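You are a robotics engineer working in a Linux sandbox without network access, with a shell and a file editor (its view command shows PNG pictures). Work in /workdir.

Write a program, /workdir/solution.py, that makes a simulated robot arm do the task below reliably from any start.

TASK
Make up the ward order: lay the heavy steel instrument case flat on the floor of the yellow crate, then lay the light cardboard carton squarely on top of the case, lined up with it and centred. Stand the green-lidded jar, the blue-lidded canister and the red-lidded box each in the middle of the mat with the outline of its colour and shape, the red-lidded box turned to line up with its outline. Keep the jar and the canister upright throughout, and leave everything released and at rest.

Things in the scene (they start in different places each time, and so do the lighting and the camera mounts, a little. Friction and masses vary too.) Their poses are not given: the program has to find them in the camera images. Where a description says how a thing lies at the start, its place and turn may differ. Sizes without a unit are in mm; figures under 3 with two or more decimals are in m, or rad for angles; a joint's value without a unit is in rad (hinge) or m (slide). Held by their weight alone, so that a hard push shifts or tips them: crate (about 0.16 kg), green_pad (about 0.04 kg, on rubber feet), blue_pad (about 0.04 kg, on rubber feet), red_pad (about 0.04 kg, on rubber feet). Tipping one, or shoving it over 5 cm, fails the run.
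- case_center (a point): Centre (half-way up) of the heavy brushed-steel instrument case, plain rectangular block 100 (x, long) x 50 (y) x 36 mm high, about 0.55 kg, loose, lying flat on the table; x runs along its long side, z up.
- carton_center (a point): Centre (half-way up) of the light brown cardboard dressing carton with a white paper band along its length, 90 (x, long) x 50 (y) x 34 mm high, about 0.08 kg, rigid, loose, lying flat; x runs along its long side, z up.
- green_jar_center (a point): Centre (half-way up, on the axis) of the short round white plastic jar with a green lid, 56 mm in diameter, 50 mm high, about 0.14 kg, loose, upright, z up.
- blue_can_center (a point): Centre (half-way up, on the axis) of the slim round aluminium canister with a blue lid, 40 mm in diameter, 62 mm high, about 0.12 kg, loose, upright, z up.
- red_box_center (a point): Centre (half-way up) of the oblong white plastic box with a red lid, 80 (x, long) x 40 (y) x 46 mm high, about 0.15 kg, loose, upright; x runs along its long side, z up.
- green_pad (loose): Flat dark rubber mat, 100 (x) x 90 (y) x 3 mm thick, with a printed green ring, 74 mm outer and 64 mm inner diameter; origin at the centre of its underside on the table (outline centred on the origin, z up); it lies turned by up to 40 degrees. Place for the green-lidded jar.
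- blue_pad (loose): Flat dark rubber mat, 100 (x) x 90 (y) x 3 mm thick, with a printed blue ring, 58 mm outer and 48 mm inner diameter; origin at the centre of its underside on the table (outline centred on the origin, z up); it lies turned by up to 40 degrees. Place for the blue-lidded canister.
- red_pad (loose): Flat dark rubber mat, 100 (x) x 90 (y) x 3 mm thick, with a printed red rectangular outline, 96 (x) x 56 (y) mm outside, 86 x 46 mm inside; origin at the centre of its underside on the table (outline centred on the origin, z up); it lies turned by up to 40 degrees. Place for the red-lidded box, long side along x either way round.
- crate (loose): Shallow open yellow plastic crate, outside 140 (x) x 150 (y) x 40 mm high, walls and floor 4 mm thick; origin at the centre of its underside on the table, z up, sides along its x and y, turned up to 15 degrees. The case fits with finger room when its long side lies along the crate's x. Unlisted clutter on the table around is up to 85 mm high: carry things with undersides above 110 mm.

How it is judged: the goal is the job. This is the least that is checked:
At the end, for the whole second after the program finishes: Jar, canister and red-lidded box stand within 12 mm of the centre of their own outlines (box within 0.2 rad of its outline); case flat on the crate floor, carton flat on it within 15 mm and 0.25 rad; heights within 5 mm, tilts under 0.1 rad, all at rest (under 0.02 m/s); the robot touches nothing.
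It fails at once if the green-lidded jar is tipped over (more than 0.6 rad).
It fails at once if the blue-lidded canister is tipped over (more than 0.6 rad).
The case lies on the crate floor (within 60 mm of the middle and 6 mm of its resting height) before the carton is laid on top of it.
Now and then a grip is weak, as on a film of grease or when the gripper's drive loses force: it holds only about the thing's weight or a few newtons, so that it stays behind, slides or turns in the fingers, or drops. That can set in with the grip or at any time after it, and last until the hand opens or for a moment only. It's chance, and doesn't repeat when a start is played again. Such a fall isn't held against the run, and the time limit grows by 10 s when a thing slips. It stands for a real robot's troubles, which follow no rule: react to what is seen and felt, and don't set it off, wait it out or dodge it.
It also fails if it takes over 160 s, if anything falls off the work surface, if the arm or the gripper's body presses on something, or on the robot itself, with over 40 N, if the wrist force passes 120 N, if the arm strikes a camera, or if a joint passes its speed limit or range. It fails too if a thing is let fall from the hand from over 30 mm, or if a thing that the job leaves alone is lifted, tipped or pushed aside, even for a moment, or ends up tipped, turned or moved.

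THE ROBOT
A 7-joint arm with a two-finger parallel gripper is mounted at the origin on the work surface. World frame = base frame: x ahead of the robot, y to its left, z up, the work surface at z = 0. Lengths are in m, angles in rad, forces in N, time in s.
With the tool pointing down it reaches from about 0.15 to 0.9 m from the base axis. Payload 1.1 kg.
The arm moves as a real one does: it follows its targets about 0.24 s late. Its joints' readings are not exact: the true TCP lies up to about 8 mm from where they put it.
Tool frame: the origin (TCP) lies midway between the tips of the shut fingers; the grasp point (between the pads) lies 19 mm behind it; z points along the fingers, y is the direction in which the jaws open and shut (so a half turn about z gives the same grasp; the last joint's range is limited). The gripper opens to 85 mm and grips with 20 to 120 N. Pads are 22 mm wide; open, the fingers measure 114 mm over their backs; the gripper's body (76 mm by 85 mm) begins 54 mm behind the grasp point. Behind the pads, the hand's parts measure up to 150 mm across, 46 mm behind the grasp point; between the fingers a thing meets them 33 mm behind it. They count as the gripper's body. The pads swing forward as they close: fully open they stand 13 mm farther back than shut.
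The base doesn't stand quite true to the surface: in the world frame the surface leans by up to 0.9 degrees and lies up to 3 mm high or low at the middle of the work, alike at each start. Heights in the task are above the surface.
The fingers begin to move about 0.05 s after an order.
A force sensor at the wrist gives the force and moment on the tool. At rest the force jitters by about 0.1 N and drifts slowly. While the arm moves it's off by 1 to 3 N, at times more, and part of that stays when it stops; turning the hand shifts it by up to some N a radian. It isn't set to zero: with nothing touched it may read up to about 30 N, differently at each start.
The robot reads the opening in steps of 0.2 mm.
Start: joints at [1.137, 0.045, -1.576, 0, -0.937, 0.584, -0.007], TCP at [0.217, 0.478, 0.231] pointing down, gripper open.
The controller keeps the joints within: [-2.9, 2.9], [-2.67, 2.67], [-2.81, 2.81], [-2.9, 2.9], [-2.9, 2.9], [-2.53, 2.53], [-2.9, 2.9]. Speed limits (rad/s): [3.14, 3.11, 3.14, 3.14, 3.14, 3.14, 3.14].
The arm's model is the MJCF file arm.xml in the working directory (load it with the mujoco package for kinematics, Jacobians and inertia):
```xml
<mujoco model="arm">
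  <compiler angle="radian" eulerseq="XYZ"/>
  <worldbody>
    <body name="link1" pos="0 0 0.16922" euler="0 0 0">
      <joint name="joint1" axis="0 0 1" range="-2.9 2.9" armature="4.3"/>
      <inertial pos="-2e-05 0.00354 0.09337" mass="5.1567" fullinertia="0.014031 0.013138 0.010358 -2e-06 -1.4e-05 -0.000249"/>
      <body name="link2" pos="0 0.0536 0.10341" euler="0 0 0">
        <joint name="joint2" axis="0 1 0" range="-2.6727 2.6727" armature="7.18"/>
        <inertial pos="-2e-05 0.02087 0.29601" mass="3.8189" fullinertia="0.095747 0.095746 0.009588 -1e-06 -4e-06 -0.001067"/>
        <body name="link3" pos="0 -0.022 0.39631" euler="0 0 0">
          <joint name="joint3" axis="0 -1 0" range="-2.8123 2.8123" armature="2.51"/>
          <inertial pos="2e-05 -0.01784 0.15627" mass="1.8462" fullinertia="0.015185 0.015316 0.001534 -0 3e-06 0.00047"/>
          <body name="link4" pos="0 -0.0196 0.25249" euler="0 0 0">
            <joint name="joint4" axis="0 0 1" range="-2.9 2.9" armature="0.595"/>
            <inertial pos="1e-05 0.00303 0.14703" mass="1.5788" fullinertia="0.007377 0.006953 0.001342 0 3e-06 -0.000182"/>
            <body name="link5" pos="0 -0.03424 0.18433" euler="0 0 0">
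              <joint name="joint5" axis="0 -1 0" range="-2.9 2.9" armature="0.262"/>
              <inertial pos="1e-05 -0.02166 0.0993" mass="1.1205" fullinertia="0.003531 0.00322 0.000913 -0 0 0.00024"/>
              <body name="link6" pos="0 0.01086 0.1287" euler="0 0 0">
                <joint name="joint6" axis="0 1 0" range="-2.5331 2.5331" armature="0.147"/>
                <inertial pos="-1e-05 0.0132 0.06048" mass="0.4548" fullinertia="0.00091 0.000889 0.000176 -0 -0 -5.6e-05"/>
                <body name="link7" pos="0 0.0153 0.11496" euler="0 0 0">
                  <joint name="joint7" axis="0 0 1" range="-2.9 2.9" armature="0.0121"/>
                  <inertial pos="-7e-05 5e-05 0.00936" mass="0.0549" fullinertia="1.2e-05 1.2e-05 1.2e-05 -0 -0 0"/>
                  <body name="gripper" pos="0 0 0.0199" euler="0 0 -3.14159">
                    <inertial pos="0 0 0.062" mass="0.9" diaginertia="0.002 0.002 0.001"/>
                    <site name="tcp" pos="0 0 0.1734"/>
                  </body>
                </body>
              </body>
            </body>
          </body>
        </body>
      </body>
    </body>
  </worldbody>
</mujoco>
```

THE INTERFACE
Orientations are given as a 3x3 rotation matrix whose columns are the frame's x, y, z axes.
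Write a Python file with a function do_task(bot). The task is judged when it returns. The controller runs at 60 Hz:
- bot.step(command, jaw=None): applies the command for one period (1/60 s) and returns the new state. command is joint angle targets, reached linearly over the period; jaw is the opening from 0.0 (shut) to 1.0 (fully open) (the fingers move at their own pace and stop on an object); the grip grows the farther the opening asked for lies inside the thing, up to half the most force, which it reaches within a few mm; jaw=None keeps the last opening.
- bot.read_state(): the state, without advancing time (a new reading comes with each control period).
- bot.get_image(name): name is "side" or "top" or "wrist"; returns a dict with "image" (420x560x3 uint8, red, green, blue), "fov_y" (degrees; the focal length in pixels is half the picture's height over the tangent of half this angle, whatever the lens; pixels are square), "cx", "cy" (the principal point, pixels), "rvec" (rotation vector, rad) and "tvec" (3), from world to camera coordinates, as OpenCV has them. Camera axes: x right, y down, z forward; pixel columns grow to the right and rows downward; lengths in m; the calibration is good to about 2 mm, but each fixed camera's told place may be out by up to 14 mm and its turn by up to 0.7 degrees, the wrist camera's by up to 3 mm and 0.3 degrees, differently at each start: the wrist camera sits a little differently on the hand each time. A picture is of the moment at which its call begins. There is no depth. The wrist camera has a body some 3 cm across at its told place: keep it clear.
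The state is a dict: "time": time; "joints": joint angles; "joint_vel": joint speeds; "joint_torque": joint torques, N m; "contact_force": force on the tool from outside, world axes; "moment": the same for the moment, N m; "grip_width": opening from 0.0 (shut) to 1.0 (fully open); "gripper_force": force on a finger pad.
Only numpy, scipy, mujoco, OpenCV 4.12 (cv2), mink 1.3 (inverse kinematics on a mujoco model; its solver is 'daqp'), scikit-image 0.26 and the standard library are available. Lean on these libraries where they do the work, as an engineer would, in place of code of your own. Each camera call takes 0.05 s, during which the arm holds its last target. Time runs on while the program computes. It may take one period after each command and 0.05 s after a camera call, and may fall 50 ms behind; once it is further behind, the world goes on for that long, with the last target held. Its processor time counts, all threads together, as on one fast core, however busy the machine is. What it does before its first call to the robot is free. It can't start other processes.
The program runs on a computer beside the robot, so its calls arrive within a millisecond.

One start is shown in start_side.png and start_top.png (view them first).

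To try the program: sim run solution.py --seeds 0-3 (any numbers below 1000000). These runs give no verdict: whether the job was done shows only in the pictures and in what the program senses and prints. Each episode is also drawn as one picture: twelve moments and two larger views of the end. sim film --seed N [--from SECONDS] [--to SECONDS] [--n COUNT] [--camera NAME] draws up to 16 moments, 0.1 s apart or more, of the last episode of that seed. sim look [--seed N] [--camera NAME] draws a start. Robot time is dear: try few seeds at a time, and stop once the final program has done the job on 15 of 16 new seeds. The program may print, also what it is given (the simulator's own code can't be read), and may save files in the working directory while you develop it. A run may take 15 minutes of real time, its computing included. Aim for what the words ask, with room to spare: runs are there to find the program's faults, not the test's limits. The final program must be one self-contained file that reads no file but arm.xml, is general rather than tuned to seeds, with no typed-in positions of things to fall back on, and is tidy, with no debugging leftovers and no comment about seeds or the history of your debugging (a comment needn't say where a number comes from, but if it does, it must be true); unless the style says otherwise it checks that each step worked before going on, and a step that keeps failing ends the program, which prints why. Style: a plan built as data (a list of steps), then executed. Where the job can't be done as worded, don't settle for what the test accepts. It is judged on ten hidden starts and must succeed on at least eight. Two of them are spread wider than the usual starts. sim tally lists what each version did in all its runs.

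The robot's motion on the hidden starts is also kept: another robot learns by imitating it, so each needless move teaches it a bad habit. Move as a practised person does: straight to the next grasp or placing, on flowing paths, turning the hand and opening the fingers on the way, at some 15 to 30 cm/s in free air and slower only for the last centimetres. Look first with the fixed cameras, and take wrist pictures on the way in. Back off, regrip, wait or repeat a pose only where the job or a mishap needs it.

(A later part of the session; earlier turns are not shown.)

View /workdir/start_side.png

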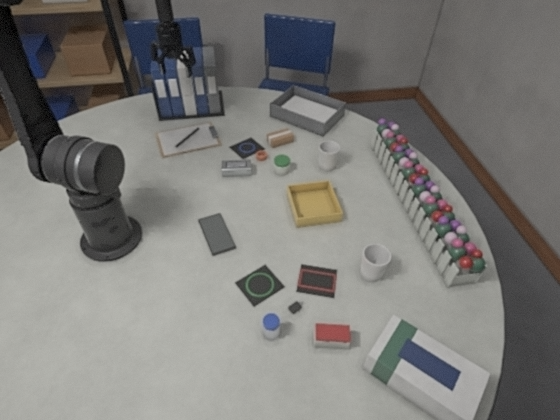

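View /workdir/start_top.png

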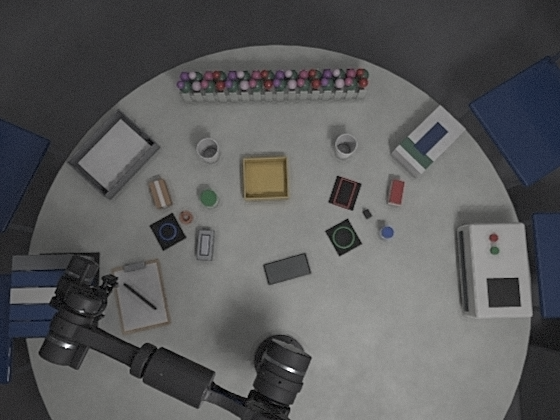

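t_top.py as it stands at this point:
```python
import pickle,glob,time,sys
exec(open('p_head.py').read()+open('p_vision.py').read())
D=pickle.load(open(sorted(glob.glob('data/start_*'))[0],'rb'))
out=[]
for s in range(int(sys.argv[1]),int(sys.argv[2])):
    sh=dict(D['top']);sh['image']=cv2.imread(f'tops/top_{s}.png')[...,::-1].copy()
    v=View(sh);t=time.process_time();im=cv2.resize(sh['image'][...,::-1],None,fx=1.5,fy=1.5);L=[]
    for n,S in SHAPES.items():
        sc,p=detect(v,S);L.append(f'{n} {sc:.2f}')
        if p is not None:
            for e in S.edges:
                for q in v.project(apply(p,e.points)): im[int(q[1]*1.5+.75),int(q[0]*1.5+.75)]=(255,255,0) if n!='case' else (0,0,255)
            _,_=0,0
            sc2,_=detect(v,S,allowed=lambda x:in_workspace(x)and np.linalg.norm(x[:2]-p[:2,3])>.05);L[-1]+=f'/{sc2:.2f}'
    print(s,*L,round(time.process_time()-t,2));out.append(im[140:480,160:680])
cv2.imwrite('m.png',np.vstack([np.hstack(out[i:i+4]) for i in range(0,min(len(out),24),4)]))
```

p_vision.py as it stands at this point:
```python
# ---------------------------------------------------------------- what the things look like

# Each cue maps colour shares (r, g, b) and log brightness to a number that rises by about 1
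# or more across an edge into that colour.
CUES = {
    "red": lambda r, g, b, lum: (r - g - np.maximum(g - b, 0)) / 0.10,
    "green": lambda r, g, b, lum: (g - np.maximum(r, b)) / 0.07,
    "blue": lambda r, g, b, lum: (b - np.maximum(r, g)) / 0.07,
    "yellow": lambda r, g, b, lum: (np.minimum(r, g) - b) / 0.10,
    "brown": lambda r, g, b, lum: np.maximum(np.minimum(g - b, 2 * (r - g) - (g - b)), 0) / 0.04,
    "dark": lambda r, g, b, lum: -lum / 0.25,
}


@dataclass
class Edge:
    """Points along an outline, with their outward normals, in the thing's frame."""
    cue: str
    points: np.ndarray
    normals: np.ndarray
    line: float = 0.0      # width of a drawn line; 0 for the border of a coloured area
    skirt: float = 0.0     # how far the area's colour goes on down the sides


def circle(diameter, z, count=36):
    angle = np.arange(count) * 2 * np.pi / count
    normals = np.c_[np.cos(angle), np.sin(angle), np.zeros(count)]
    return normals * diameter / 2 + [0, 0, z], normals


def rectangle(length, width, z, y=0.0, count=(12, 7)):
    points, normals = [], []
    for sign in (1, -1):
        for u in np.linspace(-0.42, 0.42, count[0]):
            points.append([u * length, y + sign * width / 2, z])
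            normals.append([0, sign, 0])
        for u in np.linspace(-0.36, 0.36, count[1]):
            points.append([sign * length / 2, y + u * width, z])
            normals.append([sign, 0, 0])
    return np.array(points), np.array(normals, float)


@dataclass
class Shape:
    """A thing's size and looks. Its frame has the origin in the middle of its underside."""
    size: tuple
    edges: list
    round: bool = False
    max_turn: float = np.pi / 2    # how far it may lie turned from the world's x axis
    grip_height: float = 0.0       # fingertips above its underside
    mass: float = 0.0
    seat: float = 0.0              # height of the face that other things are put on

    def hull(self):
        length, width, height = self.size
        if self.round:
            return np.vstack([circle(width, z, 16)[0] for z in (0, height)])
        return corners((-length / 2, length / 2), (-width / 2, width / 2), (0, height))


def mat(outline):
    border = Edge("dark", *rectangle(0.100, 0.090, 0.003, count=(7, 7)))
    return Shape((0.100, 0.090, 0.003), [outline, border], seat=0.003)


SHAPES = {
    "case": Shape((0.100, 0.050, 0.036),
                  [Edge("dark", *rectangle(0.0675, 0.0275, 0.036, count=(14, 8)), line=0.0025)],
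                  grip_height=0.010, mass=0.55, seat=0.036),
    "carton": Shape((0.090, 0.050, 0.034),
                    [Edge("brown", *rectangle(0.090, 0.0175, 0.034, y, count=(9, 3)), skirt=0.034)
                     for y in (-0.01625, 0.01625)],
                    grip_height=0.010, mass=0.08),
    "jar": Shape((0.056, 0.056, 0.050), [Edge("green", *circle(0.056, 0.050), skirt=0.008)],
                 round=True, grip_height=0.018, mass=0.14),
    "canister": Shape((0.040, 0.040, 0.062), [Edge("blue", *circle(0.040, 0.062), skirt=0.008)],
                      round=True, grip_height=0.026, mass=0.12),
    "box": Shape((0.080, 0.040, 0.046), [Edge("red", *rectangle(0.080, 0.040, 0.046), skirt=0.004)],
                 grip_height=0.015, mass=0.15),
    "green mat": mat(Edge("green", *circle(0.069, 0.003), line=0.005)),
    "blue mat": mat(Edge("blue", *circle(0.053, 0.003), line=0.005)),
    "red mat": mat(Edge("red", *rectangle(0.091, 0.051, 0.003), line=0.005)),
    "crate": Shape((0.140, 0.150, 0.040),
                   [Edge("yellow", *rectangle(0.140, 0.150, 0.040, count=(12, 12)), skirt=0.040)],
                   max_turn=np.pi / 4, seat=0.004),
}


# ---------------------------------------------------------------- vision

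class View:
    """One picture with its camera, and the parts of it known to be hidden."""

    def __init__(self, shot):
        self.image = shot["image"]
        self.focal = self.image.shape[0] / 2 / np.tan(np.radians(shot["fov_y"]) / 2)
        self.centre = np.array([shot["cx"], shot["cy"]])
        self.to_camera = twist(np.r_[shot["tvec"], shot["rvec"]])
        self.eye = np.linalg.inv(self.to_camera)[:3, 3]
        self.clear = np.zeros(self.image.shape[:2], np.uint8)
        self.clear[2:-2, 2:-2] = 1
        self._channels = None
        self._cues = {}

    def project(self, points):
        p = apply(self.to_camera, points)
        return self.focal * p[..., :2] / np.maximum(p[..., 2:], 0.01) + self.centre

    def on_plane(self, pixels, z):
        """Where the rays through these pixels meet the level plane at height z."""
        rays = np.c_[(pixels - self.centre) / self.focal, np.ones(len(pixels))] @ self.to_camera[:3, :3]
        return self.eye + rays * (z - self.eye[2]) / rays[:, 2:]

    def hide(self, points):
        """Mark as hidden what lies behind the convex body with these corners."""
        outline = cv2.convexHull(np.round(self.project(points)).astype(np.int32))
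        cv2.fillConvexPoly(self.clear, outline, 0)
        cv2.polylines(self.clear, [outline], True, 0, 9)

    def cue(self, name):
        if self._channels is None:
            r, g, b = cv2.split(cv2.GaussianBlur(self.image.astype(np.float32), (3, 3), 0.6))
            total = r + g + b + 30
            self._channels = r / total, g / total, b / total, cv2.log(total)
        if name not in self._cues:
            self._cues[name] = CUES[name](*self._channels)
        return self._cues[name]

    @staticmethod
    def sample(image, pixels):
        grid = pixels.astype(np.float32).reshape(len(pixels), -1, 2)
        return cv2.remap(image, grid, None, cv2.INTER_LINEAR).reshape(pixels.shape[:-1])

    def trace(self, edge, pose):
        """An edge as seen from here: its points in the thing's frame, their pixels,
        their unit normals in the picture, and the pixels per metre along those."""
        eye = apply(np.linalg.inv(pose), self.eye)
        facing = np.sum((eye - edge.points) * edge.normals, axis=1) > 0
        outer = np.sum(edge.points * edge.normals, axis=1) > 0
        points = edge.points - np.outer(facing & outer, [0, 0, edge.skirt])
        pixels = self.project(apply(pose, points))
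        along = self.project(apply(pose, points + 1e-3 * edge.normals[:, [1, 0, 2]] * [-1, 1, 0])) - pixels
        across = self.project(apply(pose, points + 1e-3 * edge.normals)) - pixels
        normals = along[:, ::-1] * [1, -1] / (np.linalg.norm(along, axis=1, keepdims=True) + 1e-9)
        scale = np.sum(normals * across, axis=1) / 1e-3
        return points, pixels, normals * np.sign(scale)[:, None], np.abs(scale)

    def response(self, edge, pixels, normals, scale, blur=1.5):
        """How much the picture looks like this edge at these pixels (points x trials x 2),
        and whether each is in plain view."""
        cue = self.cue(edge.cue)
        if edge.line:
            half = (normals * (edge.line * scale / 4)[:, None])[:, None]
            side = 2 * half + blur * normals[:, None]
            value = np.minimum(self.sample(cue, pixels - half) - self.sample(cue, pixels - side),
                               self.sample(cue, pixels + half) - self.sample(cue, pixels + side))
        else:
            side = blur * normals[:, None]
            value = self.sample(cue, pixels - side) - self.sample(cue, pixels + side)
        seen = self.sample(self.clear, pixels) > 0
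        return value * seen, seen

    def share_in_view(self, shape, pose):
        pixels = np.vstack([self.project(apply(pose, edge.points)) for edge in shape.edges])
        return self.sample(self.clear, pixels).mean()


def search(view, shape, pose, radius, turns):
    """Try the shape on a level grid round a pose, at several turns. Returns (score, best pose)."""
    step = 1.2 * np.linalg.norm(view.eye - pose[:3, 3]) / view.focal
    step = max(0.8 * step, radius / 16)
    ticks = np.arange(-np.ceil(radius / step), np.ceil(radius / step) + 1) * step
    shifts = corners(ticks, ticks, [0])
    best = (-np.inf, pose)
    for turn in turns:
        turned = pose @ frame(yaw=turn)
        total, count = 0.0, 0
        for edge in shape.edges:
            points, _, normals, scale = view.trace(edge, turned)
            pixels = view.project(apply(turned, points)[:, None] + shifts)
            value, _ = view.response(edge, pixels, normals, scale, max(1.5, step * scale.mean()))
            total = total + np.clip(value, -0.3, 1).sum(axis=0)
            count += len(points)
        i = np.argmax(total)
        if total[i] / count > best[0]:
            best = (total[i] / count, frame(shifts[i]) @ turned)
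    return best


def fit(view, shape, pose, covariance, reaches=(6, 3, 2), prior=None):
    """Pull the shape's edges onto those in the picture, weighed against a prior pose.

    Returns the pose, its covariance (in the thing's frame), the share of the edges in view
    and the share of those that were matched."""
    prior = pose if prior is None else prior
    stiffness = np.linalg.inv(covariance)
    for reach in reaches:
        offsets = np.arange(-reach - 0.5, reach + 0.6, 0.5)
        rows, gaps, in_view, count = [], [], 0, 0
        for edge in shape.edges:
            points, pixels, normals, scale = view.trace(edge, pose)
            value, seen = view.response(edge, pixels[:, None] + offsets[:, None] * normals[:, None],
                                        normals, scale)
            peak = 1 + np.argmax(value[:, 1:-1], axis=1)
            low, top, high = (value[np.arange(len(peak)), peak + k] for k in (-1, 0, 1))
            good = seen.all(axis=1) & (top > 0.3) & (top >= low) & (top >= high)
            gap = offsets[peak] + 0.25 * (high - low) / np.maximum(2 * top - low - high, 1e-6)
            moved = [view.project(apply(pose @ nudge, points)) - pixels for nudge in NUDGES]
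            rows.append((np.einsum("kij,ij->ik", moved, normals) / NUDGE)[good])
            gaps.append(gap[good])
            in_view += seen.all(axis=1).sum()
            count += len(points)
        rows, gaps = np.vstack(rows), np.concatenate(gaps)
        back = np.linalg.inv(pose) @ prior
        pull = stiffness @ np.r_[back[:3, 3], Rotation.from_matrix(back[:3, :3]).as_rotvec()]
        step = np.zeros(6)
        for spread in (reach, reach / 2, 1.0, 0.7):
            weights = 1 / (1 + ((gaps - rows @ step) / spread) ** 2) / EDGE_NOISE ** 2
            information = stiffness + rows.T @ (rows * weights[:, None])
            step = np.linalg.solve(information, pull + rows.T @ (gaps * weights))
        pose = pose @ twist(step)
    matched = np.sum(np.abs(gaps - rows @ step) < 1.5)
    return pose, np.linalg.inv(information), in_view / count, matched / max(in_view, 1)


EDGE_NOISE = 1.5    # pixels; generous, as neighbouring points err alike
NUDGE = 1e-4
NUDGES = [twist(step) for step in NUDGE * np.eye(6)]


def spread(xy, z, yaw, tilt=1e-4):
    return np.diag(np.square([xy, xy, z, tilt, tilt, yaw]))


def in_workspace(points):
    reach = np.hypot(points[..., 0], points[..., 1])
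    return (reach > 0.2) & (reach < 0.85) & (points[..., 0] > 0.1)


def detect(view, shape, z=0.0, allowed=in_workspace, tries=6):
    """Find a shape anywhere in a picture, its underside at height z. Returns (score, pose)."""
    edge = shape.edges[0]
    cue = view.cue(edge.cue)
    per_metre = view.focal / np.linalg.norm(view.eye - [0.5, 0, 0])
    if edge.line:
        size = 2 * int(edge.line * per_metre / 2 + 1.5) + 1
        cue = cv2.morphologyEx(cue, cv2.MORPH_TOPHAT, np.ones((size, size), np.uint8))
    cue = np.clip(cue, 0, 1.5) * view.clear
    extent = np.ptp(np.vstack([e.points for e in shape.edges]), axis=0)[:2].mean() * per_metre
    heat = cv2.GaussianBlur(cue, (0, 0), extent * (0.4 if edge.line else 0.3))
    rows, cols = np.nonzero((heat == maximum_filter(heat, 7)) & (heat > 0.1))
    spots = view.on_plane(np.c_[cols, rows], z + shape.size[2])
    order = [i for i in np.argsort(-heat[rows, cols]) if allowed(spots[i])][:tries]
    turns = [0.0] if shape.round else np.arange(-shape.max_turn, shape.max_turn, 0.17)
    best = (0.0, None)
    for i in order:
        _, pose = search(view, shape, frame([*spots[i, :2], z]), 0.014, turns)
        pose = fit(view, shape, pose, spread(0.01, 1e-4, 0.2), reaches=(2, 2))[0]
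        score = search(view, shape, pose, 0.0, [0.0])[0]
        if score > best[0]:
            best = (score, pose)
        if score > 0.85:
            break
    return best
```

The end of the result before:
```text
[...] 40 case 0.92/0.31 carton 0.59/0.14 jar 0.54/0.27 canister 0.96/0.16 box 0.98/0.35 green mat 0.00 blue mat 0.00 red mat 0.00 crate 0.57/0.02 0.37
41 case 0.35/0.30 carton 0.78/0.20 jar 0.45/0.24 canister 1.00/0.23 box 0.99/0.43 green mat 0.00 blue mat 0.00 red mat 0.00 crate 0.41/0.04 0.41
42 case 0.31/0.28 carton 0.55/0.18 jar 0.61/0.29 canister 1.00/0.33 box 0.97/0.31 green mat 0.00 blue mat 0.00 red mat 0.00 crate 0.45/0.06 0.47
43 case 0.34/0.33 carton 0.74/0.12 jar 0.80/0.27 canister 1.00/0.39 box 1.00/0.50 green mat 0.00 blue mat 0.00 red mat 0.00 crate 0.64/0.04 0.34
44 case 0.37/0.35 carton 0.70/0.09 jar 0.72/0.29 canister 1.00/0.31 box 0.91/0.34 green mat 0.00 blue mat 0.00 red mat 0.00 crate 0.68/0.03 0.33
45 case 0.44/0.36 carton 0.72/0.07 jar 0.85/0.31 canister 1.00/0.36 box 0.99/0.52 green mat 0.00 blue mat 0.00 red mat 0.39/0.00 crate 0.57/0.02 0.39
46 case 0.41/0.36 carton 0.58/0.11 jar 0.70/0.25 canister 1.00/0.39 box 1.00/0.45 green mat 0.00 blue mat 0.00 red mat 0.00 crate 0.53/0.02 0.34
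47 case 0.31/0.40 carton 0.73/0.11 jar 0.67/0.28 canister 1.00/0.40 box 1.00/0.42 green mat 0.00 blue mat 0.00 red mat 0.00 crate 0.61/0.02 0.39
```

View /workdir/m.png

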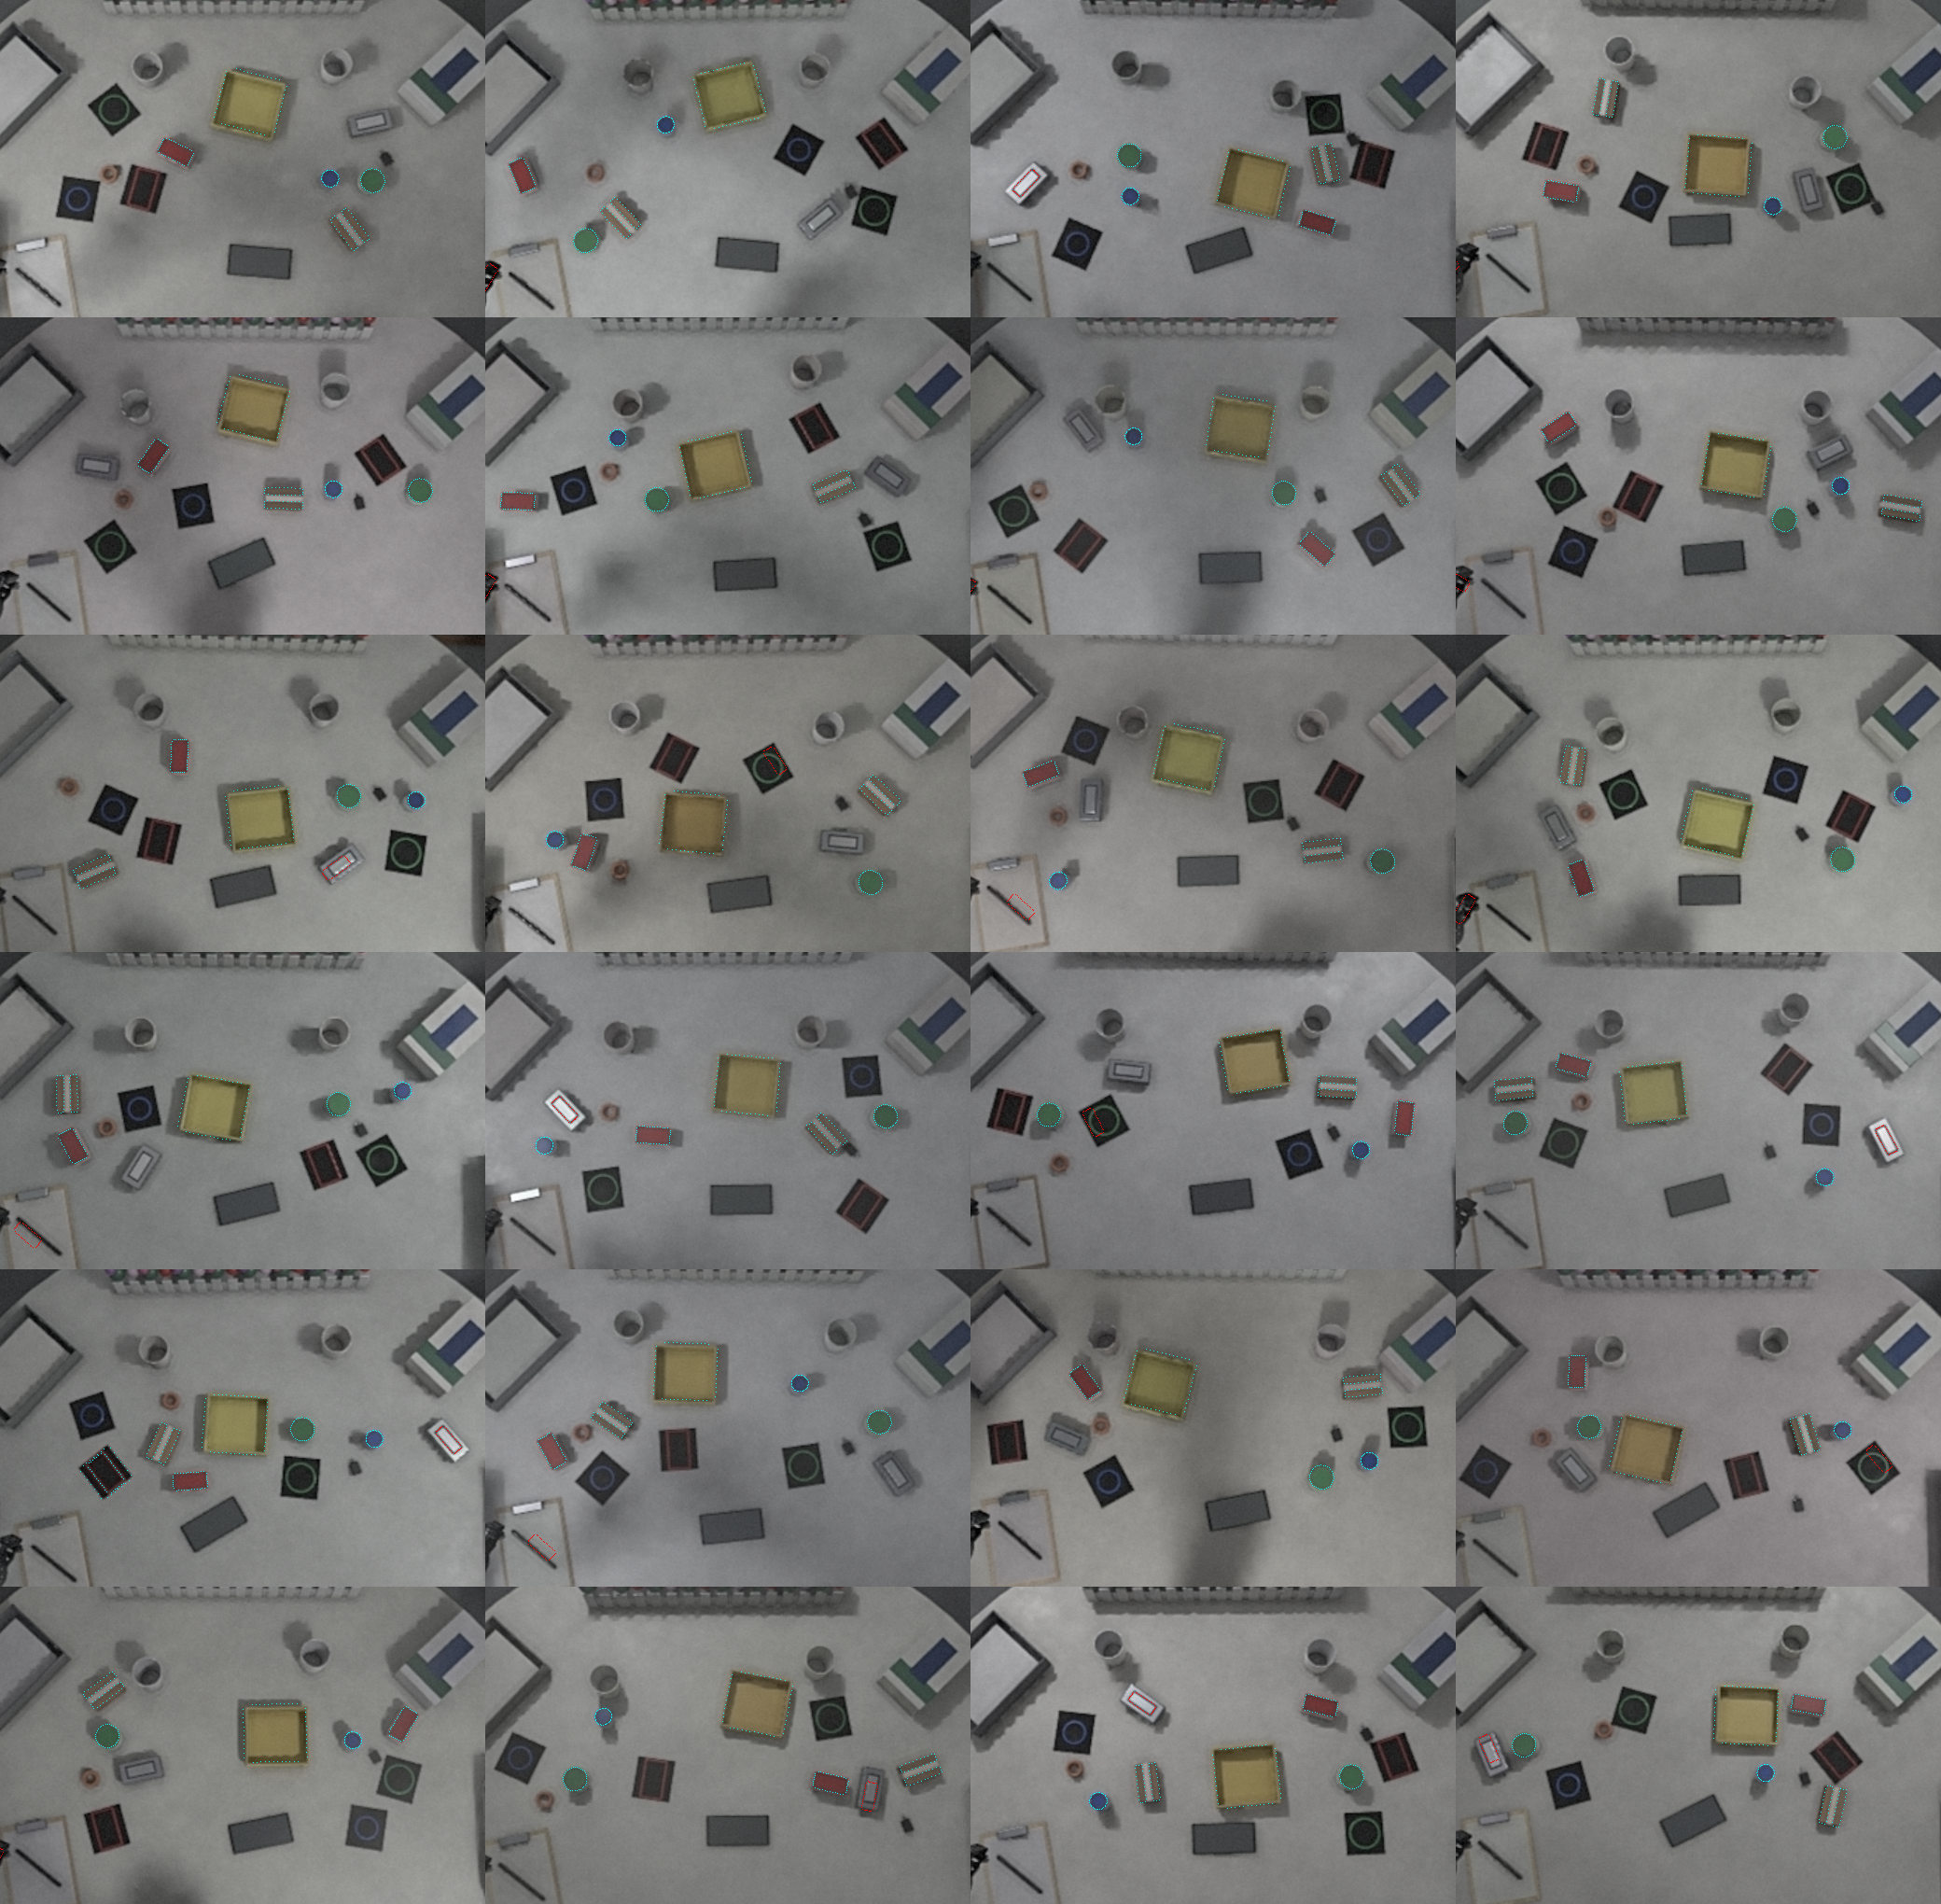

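```bash
cd /workdir; python - <<'E'
s=open('p_vision.py').read()
i=s.index('def detect(')
s=s[:i]+'''def detect(view, shape, z=0.0, allowed=in_workspace, tries=4):
    """Find a shape anywhere in a picture, its underside at height z. Returns (score, pose)."""
    cell, half = 0.003, int(np.hypot(*shape.size[:2]) / 0.006) + 2
    grid = np.stack(np.meshgrid(np.arange(0.05, 0.92, cell), np.arange(-0.75, 0.75, cell),
                                [z + shape.size[2]], indexing="ij"), axis=-1)[:, :, 0]
    pixels = view.project(grid)
    clear = view.sample(view.clear, pixels)
    layers = []
    for edge in shape.edges:
        layer = view.sample(view.cue(edge.cue), pixels)
        if edge.line:
            layer = cv2.morphologyEx(layer, cv2.MORPH_TOPHAT, np.ones((5, 5), np.uint8))
        else:
            layer = layer - np.median(layer[clear > 0][::17])
        layers.append(np.clip(layer, 0, 0.6 if edge.line else 1.5) * clear)
    turns = np.array([0.0]) if shape.round else np.arange(-shape.max_turn, shape.max_turn, 0.17)
    heat = np.zeros((len(turns), *clear.shape), np.float32)
    for k, turn in enumerate(turns):
        for edge, layer in zip(shape.edges, layers):
            spots = apply(frame(yaw=turn), edge.points)[:, [1, 0]] / cell + half
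            outline = cv2.convexHull(np.round(16 * spots).astype(np.int32))
            stencil = np.zeros((2 * half + 1, 2 * half + 1), np.uint8)
            if edge.line:
                cv2.polylines(stencil, [outline], True, 255, 1, cv2.LINE_AA, 4)
            else:
                cv2.fillConvexPoly(stencil, outline, 255, cv2.LINE_AA, 4)
            kernel = stencil / stencil.sum() - 1 / stencil.size
            heat[k] += cv2.filter2D(layer, -1, kernel.astype(np.float32))
    peak = heat.max(axis=0) * allowed(grid)
    rows, cols = np.nonzero((peak == maximum_filter(peak, 11)) & (peak > 0.03))
    best = (0.0, None)
    for i in np.argsort(-peak[rows, cols])[:tries]:
        pose = frame([*grid[rows[i], cols[i], :2], z], turns[np.argmax(heat[:, rows[i], cols[i]])])
        _, pose = search(view, shape, pose, 0.01, [0.0] if shape.round else [-0.1, 0, 0.1])
        pose = fit(view, shape, pose, spread(0.01, 1e-4, 0.2), reaches=(2, 2))[0]
        score = search(view, shape, pose, 0.0, [0.0])[0]
        if score > best[0]:
            best = (score, pose)
        if score > 0.85:
            break
    return best


'''
s=s.replace('''        cue = self.cue(edge.cue)
        if edge.line:''','''        cue = self.cue(edge.cue)
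        blur = max(blur, 1.5 if edge.cue == "dark" else 2.2)    # colour is less sharp than brightness
        if edge.line:''').replace('scale, blur=1.5','scale, blur=0.0').replace('max(1.5, step * scale.mean())','step * scale.mean()')
s=s.replace('''        total, count = 0.0, 0
''','''        total = 0.0
''').replace('''            total = total + np.clip(value, -0.3, 1).sum(axis=0)
            count += len(points)
''','''            total = total + np.tanh(2 * np.maximum(value, -0.15)).mean(axis=0) / len(shape.edges)
''').replace('total[i] / count','total[i]').replace('(top > 0.3)','(top > 0.2)')
s=s.replace('''        grid = pixels.astype(np.float32).reshape(len(pixels), -1, 2)''','''        grid = np.ascontiguousarray(pixels, np.float32).reshape(len(pixels), -1, 2)''')
open('p_vision.py','w').write(s)
E
python t_top.py 0 48
```

View /workdir/m.png

```text
Traceback (most recent call last):
  File "/workdir/t_top.py", line 14, in <module>
    sc2,_=detect(v,S,allowed=lambda x:in_workspace(x)and np.linalg.norm(x[:2]-p[:2,3])>.05);L[-1]+=f'/{sc2:.2f}'
          ~~~~~~^^^^^^^^^^^^^^^^^^^^^^^^^^^^^^^^^^^^^^^^^^^^^^^^^^^^^^^^^^^^^^^^^^^^^^^^^^^
  File "<string>", line 325, in detect
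  File "/workdir/t_top.py", line 14, in <lambda>
    sc2,_=detect(v,S,allowed=lambda x:in_workspace(x)and np.linalg.norm(x[:2]-p[:2,3])>.05);L[-1]+=f'/{sc2:.2f}'
                                      ^^^^^^^^^^^^^^^^^^^^^^^^^^^^^^^^^^^^^^^^^^^^^^^^^^^^
ValueError: The truth value of an array with more than one element is ambiguous. Use a.any() or a.all()
```

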